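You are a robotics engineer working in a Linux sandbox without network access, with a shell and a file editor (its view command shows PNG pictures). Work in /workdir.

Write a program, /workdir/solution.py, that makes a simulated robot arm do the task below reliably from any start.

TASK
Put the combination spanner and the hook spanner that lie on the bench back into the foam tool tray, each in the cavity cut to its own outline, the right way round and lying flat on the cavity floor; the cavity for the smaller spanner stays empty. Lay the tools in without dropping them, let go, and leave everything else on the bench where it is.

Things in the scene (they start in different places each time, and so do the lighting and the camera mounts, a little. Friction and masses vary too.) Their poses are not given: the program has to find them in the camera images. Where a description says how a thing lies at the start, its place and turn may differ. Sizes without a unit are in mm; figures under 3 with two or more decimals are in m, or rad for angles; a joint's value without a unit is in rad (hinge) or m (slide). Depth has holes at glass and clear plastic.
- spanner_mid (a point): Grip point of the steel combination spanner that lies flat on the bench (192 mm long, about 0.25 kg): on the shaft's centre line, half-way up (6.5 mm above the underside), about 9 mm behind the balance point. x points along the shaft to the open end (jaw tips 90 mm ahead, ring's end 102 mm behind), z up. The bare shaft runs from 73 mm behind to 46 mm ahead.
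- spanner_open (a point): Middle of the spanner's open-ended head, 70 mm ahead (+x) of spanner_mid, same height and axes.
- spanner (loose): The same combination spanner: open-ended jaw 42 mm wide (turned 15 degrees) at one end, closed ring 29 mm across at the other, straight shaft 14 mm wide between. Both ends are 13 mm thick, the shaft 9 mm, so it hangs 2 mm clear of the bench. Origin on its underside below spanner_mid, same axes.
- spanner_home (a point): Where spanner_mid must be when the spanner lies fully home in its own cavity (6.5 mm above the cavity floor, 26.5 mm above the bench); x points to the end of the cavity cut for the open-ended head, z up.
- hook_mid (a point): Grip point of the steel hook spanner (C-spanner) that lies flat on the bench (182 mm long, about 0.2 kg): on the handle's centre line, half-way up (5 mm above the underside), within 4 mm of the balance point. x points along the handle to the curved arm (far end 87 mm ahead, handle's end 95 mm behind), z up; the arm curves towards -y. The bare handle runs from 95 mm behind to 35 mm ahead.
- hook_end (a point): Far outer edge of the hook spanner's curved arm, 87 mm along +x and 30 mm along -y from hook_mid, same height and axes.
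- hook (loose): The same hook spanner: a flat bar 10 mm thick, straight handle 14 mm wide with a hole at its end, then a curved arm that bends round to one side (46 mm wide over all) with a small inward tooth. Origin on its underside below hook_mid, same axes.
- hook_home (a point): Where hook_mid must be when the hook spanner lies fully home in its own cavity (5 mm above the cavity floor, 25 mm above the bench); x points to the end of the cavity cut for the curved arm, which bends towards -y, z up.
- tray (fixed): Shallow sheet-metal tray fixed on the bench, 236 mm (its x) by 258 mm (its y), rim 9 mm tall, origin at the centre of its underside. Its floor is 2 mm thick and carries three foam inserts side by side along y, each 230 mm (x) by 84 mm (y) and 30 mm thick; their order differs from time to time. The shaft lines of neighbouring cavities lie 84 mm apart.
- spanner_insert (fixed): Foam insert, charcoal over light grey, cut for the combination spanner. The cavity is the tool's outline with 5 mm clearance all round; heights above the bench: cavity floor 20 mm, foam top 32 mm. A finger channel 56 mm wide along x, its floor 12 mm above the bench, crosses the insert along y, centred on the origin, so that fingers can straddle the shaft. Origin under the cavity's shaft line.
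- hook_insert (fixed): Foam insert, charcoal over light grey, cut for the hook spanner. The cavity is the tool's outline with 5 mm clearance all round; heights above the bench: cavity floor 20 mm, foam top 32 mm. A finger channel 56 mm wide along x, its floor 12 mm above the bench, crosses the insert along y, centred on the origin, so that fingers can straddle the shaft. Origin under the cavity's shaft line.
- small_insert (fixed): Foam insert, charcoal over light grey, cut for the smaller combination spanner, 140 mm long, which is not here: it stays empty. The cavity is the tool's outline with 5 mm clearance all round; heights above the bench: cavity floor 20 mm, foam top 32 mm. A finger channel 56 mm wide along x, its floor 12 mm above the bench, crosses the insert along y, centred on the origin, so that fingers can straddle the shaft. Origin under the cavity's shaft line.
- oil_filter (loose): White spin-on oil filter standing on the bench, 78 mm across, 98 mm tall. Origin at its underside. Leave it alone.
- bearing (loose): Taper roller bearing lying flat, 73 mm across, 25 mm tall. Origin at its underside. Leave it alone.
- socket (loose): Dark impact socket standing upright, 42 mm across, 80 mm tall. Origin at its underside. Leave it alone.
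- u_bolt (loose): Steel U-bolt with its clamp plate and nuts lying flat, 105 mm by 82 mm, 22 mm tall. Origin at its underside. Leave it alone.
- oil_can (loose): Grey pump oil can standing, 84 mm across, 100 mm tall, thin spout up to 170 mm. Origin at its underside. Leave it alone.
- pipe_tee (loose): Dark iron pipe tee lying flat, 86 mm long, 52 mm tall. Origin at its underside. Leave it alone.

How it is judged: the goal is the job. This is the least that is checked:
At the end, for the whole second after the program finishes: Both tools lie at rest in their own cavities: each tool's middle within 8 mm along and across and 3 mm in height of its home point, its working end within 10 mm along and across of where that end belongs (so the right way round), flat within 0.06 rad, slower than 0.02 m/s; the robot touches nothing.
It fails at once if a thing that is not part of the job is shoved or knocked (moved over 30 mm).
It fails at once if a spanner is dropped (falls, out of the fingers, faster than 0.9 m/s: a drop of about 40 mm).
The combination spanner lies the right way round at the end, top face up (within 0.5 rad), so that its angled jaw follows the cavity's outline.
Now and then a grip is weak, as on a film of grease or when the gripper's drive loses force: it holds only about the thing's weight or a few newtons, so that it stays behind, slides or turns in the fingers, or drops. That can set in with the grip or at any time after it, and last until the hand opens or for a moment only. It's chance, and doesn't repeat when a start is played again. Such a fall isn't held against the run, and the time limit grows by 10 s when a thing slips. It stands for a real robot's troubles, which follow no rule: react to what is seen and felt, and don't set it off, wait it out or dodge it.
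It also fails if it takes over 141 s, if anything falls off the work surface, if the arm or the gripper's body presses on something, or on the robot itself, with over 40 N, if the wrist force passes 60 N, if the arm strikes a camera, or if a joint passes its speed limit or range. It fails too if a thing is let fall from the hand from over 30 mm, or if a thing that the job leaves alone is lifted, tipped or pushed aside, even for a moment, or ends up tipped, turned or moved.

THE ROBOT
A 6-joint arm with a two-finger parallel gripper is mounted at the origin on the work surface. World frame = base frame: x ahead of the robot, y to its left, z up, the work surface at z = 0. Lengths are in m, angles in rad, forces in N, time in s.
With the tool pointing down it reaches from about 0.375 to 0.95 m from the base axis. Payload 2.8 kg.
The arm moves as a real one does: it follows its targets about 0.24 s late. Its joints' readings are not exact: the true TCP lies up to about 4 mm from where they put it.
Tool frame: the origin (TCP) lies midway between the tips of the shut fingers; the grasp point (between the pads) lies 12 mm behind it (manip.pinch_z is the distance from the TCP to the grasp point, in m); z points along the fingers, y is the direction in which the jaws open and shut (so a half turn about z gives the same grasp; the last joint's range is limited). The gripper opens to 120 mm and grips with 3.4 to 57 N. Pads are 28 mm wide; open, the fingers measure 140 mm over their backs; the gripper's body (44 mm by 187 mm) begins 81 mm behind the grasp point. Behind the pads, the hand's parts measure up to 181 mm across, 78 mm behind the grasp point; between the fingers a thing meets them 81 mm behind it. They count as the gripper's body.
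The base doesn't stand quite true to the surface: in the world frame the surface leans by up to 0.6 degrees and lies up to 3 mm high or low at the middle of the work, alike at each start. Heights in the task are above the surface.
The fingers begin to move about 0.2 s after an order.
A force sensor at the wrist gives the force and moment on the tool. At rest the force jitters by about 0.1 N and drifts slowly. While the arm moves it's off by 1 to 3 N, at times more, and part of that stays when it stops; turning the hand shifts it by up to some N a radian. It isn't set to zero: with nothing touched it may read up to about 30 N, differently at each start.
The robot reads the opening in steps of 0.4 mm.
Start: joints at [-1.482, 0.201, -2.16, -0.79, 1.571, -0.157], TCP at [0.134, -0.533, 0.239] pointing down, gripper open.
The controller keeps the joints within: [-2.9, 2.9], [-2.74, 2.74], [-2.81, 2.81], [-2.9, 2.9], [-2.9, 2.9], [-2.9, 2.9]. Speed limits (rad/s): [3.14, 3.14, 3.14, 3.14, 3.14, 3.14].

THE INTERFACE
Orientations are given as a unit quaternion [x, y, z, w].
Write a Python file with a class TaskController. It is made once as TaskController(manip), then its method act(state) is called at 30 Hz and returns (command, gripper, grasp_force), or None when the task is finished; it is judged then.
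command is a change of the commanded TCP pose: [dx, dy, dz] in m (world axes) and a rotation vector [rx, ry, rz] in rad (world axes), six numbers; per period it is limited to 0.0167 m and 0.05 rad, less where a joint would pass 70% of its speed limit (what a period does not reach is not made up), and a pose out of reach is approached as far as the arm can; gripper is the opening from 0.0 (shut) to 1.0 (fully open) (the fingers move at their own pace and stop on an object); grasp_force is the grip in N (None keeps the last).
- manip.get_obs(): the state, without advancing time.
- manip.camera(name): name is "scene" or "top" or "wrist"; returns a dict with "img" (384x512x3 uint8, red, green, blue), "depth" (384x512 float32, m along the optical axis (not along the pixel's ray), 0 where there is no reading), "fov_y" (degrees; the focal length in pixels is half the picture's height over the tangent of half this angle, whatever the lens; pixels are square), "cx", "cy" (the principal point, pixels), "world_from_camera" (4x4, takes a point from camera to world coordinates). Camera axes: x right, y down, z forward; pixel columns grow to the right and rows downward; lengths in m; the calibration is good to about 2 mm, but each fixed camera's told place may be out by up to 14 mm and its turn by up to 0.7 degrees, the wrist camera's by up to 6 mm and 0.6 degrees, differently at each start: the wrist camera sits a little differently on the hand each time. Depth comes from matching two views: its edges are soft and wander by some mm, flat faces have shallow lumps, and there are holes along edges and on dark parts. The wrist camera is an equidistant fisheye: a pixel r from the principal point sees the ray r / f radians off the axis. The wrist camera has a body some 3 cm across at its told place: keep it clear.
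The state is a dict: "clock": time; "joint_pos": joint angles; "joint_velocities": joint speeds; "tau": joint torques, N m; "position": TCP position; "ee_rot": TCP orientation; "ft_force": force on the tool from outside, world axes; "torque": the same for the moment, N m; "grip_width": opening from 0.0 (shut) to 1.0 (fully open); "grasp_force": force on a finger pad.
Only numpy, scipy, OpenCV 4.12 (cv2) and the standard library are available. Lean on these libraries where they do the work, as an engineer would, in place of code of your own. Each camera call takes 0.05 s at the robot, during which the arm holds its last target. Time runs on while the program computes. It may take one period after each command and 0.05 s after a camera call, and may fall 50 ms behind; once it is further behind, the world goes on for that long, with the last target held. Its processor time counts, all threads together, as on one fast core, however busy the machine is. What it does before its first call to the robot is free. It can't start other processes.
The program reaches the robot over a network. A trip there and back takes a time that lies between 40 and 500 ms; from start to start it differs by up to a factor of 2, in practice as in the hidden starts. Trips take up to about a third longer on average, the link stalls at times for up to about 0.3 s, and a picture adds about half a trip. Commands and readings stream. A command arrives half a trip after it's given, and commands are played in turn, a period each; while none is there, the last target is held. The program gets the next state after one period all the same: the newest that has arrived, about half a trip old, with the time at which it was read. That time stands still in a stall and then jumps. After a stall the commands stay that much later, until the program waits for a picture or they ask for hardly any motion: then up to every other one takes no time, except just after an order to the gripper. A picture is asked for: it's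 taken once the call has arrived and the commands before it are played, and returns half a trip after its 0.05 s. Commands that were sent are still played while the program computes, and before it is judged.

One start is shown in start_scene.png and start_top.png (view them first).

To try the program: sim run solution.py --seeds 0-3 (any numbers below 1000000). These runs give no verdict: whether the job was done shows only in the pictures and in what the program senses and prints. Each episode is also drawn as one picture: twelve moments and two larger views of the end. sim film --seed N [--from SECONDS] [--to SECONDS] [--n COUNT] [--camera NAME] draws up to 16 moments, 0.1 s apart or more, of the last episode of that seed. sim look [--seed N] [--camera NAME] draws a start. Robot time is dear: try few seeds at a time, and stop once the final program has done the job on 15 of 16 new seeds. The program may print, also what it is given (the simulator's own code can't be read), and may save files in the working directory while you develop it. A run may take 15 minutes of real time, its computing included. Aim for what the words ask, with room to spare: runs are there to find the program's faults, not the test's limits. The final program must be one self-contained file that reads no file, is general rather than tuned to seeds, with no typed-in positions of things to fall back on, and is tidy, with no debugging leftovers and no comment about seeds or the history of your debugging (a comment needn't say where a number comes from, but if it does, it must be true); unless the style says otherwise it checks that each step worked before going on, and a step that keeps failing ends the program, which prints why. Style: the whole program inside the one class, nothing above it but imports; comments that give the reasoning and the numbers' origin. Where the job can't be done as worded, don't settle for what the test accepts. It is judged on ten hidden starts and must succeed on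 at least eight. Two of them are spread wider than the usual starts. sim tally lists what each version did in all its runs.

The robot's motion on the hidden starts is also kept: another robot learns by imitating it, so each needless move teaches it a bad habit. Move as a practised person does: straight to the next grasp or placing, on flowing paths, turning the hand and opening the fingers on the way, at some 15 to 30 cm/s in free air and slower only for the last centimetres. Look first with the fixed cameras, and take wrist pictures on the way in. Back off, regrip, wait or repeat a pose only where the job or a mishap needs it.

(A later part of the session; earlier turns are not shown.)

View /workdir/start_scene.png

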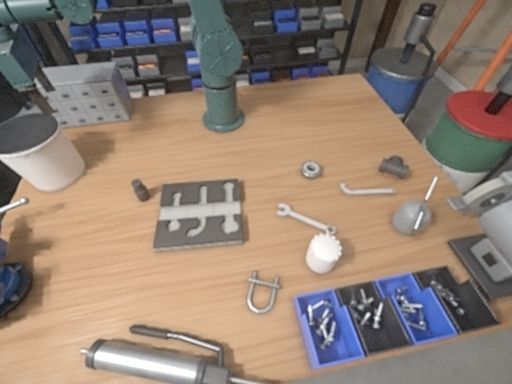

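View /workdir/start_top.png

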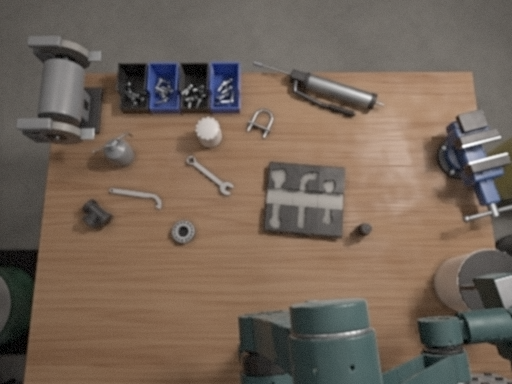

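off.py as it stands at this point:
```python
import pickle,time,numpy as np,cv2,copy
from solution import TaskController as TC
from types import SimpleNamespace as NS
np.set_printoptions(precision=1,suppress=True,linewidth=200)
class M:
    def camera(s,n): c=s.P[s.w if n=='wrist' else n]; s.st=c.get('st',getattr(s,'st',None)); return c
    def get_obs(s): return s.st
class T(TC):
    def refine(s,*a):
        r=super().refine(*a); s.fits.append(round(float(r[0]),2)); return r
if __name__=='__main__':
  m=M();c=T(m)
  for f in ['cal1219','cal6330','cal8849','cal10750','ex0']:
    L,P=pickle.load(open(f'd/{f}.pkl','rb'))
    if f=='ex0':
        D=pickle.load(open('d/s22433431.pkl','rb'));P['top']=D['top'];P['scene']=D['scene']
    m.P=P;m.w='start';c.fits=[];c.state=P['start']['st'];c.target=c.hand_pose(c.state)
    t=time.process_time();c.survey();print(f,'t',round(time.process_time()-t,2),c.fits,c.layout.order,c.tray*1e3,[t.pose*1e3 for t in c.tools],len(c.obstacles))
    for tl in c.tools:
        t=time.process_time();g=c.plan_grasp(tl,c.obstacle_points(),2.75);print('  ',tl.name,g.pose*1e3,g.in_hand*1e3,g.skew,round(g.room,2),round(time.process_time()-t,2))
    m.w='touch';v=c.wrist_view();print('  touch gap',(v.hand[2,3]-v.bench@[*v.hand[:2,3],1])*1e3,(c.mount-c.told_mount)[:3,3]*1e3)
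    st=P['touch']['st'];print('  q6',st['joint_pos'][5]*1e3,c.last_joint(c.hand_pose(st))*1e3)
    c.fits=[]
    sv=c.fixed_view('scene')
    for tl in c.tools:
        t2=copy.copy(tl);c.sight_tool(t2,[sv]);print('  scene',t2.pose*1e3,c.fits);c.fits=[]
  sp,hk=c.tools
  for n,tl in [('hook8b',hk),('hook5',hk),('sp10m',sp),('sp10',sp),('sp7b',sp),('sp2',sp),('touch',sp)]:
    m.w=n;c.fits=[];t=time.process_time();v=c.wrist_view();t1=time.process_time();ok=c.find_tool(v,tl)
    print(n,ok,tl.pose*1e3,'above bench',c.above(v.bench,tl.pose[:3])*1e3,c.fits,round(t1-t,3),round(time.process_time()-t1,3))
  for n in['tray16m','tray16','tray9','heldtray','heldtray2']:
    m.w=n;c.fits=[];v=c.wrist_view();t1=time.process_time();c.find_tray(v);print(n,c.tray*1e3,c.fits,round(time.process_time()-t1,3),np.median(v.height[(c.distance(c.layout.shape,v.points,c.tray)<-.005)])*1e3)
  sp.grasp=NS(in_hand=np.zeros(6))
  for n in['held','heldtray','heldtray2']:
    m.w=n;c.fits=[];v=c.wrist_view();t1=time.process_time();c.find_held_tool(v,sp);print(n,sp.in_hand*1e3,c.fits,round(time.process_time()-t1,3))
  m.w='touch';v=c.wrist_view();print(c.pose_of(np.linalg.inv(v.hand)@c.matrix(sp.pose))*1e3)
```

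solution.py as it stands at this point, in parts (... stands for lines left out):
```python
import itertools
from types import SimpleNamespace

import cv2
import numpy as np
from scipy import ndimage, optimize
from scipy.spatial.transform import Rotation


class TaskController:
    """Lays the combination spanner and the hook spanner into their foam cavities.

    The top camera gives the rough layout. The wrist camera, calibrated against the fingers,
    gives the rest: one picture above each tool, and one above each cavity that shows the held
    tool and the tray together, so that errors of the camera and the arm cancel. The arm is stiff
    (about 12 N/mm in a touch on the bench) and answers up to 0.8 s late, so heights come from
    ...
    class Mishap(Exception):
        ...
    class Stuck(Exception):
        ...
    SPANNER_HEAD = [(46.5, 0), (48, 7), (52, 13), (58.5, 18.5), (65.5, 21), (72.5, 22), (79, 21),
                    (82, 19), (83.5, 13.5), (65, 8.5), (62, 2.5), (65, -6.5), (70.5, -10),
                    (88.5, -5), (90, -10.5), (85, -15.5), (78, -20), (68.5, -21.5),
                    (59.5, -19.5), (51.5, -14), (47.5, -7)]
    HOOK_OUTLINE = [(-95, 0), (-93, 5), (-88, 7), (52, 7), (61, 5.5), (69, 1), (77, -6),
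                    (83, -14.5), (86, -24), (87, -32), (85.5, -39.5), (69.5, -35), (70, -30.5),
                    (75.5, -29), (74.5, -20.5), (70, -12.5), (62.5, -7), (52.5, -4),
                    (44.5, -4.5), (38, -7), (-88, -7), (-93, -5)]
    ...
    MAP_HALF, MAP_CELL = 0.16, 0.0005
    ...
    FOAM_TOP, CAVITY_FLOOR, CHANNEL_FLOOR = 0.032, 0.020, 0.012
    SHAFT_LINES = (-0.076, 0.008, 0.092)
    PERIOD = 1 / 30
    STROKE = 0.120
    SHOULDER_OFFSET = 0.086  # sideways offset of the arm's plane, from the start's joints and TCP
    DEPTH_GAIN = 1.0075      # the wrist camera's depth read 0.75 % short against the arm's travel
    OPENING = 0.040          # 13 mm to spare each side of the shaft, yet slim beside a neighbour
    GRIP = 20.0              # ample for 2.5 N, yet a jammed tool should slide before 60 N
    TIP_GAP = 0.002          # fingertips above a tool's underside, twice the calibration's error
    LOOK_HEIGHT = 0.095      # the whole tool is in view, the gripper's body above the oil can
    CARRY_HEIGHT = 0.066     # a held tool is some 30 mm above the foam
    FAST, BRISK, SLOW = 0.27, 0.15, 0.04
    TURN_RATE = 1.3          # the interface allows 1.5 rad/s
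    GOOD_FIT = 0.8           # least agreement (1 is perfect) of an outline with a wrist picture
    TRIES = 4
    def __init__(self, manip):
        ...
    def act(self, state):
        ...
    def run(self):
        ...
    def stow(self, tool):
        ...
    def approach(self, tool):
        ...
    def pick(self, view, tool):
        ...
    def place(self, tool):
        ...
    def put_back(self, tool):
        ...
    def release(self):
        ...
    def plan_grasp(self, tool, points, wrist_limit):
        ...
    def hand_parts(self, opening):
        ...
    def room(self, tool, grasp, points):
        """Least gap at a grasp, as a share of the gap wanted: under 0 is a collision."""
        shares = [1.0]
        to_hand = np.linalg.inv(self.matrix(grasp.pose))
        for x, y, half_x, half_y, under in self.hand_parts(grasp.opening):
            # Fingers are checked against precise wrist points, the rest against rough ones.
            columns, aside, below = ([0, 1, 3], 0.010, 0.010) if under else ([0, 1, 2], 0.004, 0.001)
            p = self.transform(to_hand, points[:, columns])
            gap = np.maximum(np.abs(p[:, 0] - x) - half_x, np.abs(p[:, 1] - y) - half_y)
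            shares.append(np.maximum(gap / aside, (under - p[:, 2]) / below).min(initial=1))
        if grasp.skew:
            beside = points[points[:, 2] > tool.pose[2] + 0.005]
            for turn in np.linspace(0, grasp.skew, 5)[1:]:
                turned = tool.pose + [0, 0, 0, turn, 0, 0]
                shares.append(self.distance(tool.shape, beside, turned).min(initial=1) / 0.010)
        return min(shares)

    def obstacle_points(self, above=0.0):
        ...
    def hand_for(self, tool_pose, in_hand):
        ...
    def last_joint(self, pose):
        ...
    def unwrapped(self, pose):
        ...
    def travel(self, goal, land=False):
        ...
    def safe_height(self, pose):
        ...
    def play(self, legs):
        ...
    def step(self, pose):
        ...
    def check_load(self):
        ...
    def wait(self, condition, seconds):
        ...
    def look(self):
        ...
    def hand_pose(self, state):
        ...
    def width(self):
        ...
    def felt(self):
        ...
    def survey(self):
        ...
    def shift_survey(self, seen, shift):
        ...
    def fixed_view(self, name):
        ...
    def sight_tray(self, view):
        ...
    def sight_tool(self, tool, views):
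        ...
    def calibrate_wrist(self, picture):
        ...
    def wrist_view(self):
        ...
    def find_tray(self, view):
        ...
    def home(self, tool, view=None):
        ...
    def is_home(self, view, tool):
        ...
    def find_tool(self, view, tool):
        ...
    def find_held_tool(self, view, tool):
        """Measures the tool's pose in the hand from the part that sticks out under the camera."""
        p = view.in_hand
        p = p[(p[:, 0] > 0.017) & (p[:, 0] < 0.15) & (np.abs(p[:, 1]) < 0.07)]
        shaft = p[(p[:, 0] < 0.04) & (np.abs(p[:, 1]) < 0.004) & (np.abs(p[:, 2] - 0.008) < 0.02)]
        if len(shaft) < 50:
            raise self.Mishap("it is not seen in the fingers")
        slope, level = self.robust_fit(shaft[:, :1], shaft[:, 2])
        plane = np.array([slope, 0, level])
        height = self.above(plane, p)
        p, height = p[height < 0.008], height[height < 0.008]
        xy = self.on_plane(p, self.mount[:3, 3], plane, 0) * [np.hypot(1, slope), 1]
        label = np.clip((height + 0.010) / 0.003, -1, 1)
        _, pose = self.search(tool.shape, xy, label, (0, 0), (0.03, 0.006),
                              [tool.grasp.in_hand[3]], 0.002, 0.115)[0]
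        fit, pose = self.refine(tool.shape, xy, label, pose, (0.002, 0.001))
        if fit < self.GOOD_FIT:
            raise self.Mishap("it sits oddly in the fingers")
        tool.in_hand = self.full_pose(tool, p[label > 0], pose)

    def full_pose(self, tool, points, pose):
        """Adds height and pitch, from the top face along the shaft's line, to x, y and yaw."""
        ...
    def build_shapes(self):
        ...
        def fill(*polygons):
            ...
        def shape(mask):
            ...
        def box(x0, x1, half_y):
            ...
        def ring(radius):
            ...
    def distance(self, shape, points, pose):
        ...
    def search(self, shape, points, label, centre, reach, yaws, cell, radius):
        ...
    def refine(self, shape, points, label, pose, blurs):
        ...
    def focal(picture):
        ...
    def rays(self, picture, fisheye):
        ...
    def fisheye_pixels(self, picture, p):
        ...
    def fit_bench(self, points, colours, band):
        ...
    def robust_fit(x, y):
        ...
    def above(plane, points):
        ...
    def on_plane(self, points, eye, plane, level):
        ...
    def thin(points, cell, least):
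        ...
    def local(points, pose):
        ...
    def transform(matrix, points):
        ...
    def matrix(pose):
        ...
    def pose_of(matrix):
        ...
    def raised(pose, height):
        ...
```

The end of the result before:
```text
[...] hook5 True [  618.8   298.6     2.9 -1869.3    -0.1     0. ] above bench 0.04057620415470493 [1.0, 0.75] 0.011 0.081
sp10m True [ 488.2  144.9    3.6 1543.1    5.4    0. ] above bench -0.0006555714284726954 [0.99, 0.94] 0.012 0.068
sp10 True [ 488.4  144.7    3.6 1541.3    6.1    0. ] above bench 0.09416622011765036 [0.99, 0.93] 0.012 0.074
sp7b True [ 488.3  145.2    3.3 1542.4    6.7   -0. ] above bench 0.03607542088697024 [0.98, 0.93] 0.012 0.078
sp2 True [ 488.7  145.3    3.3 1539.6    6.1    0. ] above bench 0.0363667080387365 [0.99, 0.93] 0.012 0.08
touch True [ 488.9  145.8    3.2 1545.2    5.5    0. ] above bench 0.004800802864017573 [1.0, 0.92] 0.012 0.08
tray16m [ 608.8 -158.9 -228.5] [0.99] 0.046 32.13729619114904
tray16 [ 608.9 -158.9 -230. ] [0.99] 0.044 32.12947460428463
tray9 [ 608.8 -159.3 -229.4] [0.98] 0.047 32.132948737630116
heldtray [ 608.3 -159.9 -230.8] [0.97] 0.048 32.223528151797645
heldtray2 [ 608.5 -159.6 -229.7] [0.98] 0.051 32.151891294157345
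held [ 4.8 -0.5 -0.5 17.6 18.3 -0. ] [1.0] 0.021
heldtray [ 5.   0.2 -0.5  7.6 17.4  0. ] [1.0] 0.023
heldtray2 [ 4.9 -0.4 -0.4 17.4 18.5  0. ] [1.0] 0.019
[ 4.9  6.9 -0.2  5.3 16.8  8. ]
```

```bash
cd /workdir; cat > off2.py <<'E'
from off import *
m=M();c=T(m);L,P=pickle.load(open('d/cal1219.pkl','rb'))
m.P=P;m.w='start';c.fits=[];c.state=P['start']['st'];c.target=c.hand_pose(c.state);c.survey()
tl=c.tools[1];o=c.obstacles
ims=[]
for k in(2,3):
  im=np.zeros((800,800,3),'u1');px=lambda q:(int(400-(q[1]-tl.pose[1])*2500),int(400-(q[0]-tl.pose[0])*2500))
  g=np.mgrid[-.12:.12:.001,-.12:.12:.001].reshape(2,-1).T+tl.pose[:2]
  for q in g[c.distance(tl.shape,g,tl.pose)<0]: cv2.circle(im,px(q),2,(200,200,200),-1)
  for q in o[np.linalg.norm(o[:,:2]-tl.pose[:2],axis=1)<.2]: cv2.putText(im,str(int(q[k]*100)),px(q),0,.35,cv2.applyColorMap(np.uint8([[min(255,q[k]*1400)]]),cv2.COLORMAP_TURBO)[0,0].tolist())
  ims.append(im)
cv2.imwrite('m.png',np.hstack(ims))
pts=c.obstacle_points()
for al in(.009,-.009):
 for sk in np.arange(-9,10,2)/10:
  g=NS(pose=c.pose_of(c.matrix(tl.pose)@c.matrix([al,0,.002,np.pi+sk,0,0])),skew=sk,opening=.04+.028*np.tan(abs(sk)))
  r=c.room(tl,g,pts);g.skew=0;print(al,sk,round(r,2),round(c.room(tl,g,pts),2))
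E
python3 off2.py
```

View /workdir/m.png

```text
0.009 -0.9 -2.09 -2.09
0.009 -0.7 -2.18 -2.18
0.009 -0.5 -2.16 -2.16
0.009 -0.3 -2.09 -2.09
0.009 -0.1 -2.2 -2.2
0.009 0.1 -1.46 -1.46
0.009 0.3 -1.05 -1.05
0.009 0.5 -1.9 -1.9
0.009 0.7 -1.98 -1.98
0.009 0.9 -1.96 -1.96
-0.009 -0.9 -1.9 -1.9
-0.009 -0.7 -2.19 -2.19
-0.009 -0.5 -2.16 -2.16
-0.009 -0.3 -2.18 -2.18
-0.009 -0.1 -2.19 -2.19
-0.009 0.1 -2.18 -2.18
-0.009 0.3 -1.91 -1.91
-0.009 0.5 -1.67 -1.67
-0.009 0.7 -1.99 -1.99
-0.009 0.9 -1.94 -1.94
```

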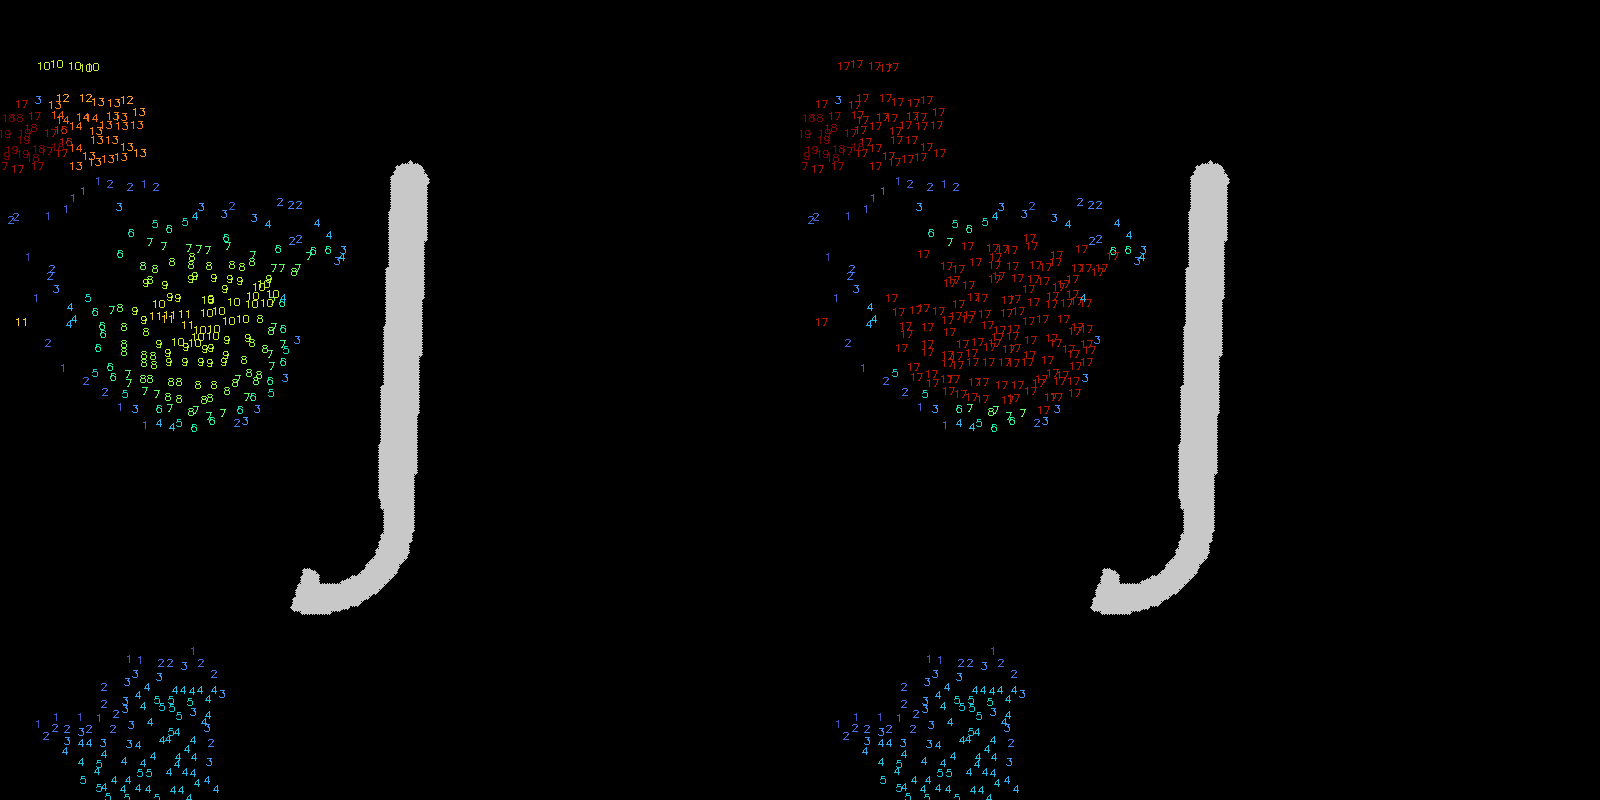

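```bash
cd /workdir; python3 - <<'E'
s=open('solution.py').read()
def rep(a,b):
    global s
    assert s.count(a)==1,a
    s=s.replace(a,b)
rep('''        for x, y, half_x, half_y, under in self.hand_parts(grasp.opening):
            # Fingers are checked against precise wrist points, the rest against rough ones.
            columns, aside, below = ([0, 1, 3], 0.010, 0.010) if under else ([0, 1, 2], 0.004, 0.001)
            p = self.transform(to_hand, points[:, columns])
''','''        # Per part: the column of heights, the gap wanted beside it and the gap wanted below it.
        # The wrist camera sees all that is under the fingers and itself, but not under the body.
        needs = [(2, 0.004, 0.001), (2, 0.004, 0.001), (3, 0.010, 0.010), (2, 0.010, 0.010)]
        for (x, y, half_x, half_y, under), (column, aside, below) in zip(
                self.hand_parts(grasp.opening), needs):
            p = self.transform(to_hand, points[:, [0, 1, column]])
''')
rep('''            raise self.Mishap("it sits oddly in the fingers")
        tool.in_hand = self.full_pose(tool, p[label > 0], pose)
''','''            raise self.Mishap("it sits oddly in the fingers")
        tool.in_hand = self.full_pose(tool, p[label > 0], pose)
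        # The pads fix y and yaw better than the half of the tool that is in view does.
        tool.in_hand[[1, 3]] = 0, tool.grasp.in_hand[3]
''')
open('solution.py','w').write(s)
E
python3 off2.py | head -10
cat > mkdev.py <<'E'
import sys
s=open('solution.py').read().replace('class TaskController:','class Base:')
s+='''

import pickle,time
np.set_printoptions(precision=1,suppress=True,linewidth=200)
class Tap:
    def __init__(s,m,o): s.m=m;s.o=o
    def get_obs(s): return s.m.get_obs()
    def camera(s,n):
        c=s.m.camera(n);s.o.pics.append((n,c,s.m.get_obs(),len(s.o.log)));return c
class TaskController(Base):
    def __init__(s,m):
        s.log=[];s.pics=[];s.fits=[];super().__init__(Tap(m,s));s.id=None
    def say(s,*a): print('%5.1f'%s.state['clock'],*a)
    def act(s,st):
        if s.id is None: s.id=abs(int(st['ft_force'][0]*1000));print('id',s.id)
        r=super().act(st)
        s.log.append((st,s.target.copy(),s.opening,bool(s.holding)))
        if r is None: pickle.dump((s.log,s.pics),open(f'/workdir/d/run{s.id}.pkl','wb'))
        return r
    def refine(s,*a):
        r=super().refine(*a); s.fits.append(round(float(r[0]),2)); return r
    def plan_grasp(s,t,p,wrist_limit):
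        g=super().plan_grasp(t,p,wrist_limit)
        if wrist_limit>2.8 or g.skew: s.say('grasp',t.name,'flip',round(g.in_hand[3]),'along',g.in_hand[0],'skew',g.skew,'room',round(g.room,2),'q6',round(s.last_joint(g.pose),2))
        return g
    def find_tool(s,v,t):
        s.fits=[];p=t.pose.copy();r=super().find_tool(v,t)
        e=s.pose_of(np.linalg.inv(s.matrix(s.home(t,v)))@s.matrix(t.pose))
        s.say('find',t.name,r,s.fits,*(('HOME ERR',e*1e3) if np.linalg.norm(e[:2])<.05 else ('moved',(t.pose-p)[:2]*1e3,'h',round(s.above(v.bench,t.pose[:3])*1e3,1),'pitch',round(t.pose[4],3))));return r
    def find_held_tool(s,v,t):
        s.fits=[];super().find_held_tool(v,t);s.say('held',t.in_hand*1e3,s.fits)
    def find_tray(s,v):
        s.fits=[];p=s.tray.copy();super().find_tray(v);s.say('tray',(s.tray-p)*1e3,s.fits)
    def release(s):
        s.say('release, felt',s.felt());return (yield from super().release())
'''
if len(sys.argv)>1: s+=open(sys.argv[1]).read()
open('dev.py','w').write(s)
E
python3 mkdev.py; sim run dev.py --seeds 0-1
```

```text
0.009 -0.9 -2.09 -2.09
0.009 -0.7 -2.18 -2.18
0.009 -0.5 -2.16 -2.16
0.009 -0.3 -2.09 -2.09
0.009 -0.1 -2.2 -2.2
0.009 0.1 -1.46 -1.46
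0.009 0.3 -0.19 -0.19
0.009 0.5 -0.75 1.0
0.009 0.7 -0.71 1.0
0.009 0.9 -0.7 1.0
seed 0: ran (32.02 s, 1.08 s of it while the program computed)
  peaks (forces smoothed over 0.04 s; joint_speed as a share of its limit): {'wrist_N': 7.55, 'joint_speed': 0.52}
  printed:
    id 4489
      5.8 find spanner True [0.99, 0.94] moved [-7.3 -2.4] h -0.0 pitch 0.005
      5.8 grasp spanner flip 0 along -0.007 skew 0.0 room 1.0 q6 -1.41
     11.0 tray [ 4.1  2.8 27.4] [0.98]
     11.0 held [-6.2  0.  -2.3  0.  -0.6  0. ] [1.0]
     14.3 release, felt [-1.1  0.4  3.1]
     15.3 find spanner True [1.0, 0.92] HOME ERR [ 1.2 -0.9  0.  -2.  -2.3 -0. ]
     18.8 find hook True [1.0, 0.76] moved [0.2 4.2] h 0.1 pitch 0.0
     18.8 grasp hook flip 0 along -0.002 skew 0.0 room 1.0 q6 2.19
     24.6 tray [ 1.3 -3.4  1.1] [0.81]
     24.6 held [-1.8  0.  -1.8  0.   2.6 -0. ] [1.0]
     27.6 release, felt [-0.4  0.2  3.1]
     28.4 find hook True [1.0, 0.62] HOME ERR [ 2.4 -0.8  0.1  2.4 -0.7  0. ]
     30.4 tray [-0.2 -0.  -2.6] [0.74]
     30.4 find spanner True [0.93, 0.86] HOME ERR [ 1.5 -1.2 -0.   0.1 -1.1  0. ]
     30.4 find hook True [1.0, 0.76] HOME ERR [ 2.  -0.4  0.1  6.8 -0.2  0. ]
    Done: both tools lie in their cavities.
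seed 1: ran (33.94 s, 1.02 s of it while the program computed)
  peaks (forces smoothed over 0.04 s; joint_speed as a share of its limit): {'wrist_N': 9.81, 'joint_speed': 0.31}
  printed:
    id 1234
      6.4 find spanner True [0.97, 0.92] moved [ 12.9 -20.6] h 0.1 pitch 0.002
      6.4 grasp spanner flip 0 along -0.007 skew 0.0 room 1.0 q6 -0.67
     11.8 tray [-0.3 -0.1  1.2] [0.98]
     11.8 held [-6.9  0.  -1.4  0.   0.4  0. ] [1.0]
     14.9 release, felt [-0.7  0.4  3.1]
     16.1 find spanner True [1.0, 0.92] HOME ERR [ 0.8 -2.1  0.3  3.5 -1.4 -0. ]
     19.7 find hook True [1.0, 0.88] moved [0.8 2.4] h 0.2 pitch 0.002
     19.7 grasp hook flip 3 along 0.002 skew 0.0 room 1.0 q6 0.45
     26.2 tray [ 0.3 -2.8 -0.2] [0.86]
     26.2 held [   2.1    0.    -1.8 3141.6   -2.9    0. ] [1.0]
     29.1 release, felt [-0.5  0.5  3.2]
     30.2 find hook True [1.0, 0.98] HOME ERR [-0.2 -1.   0.3  0.8  0.   0. ]
     32.1 tray [-0.1 -0.1  1.7] [0.78]
     32.1 find spanner True [0.91, 0.88] HOME ERR [ 0.9 -2.3  0.2 -0.4 -0.  -0. ]
     32.1 find hook True [1.0, 0.87] HOME ERR [ 1.4 -1.3  0.3  0.1 -0.2  0. ]
    Done: both tools lie in their cavities.
seed 0 drawn, picture: /workdir/pics/film_9_0.png
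seed 1 drawn, picture: /workdir/pics/film_9_1.png
2 run
```

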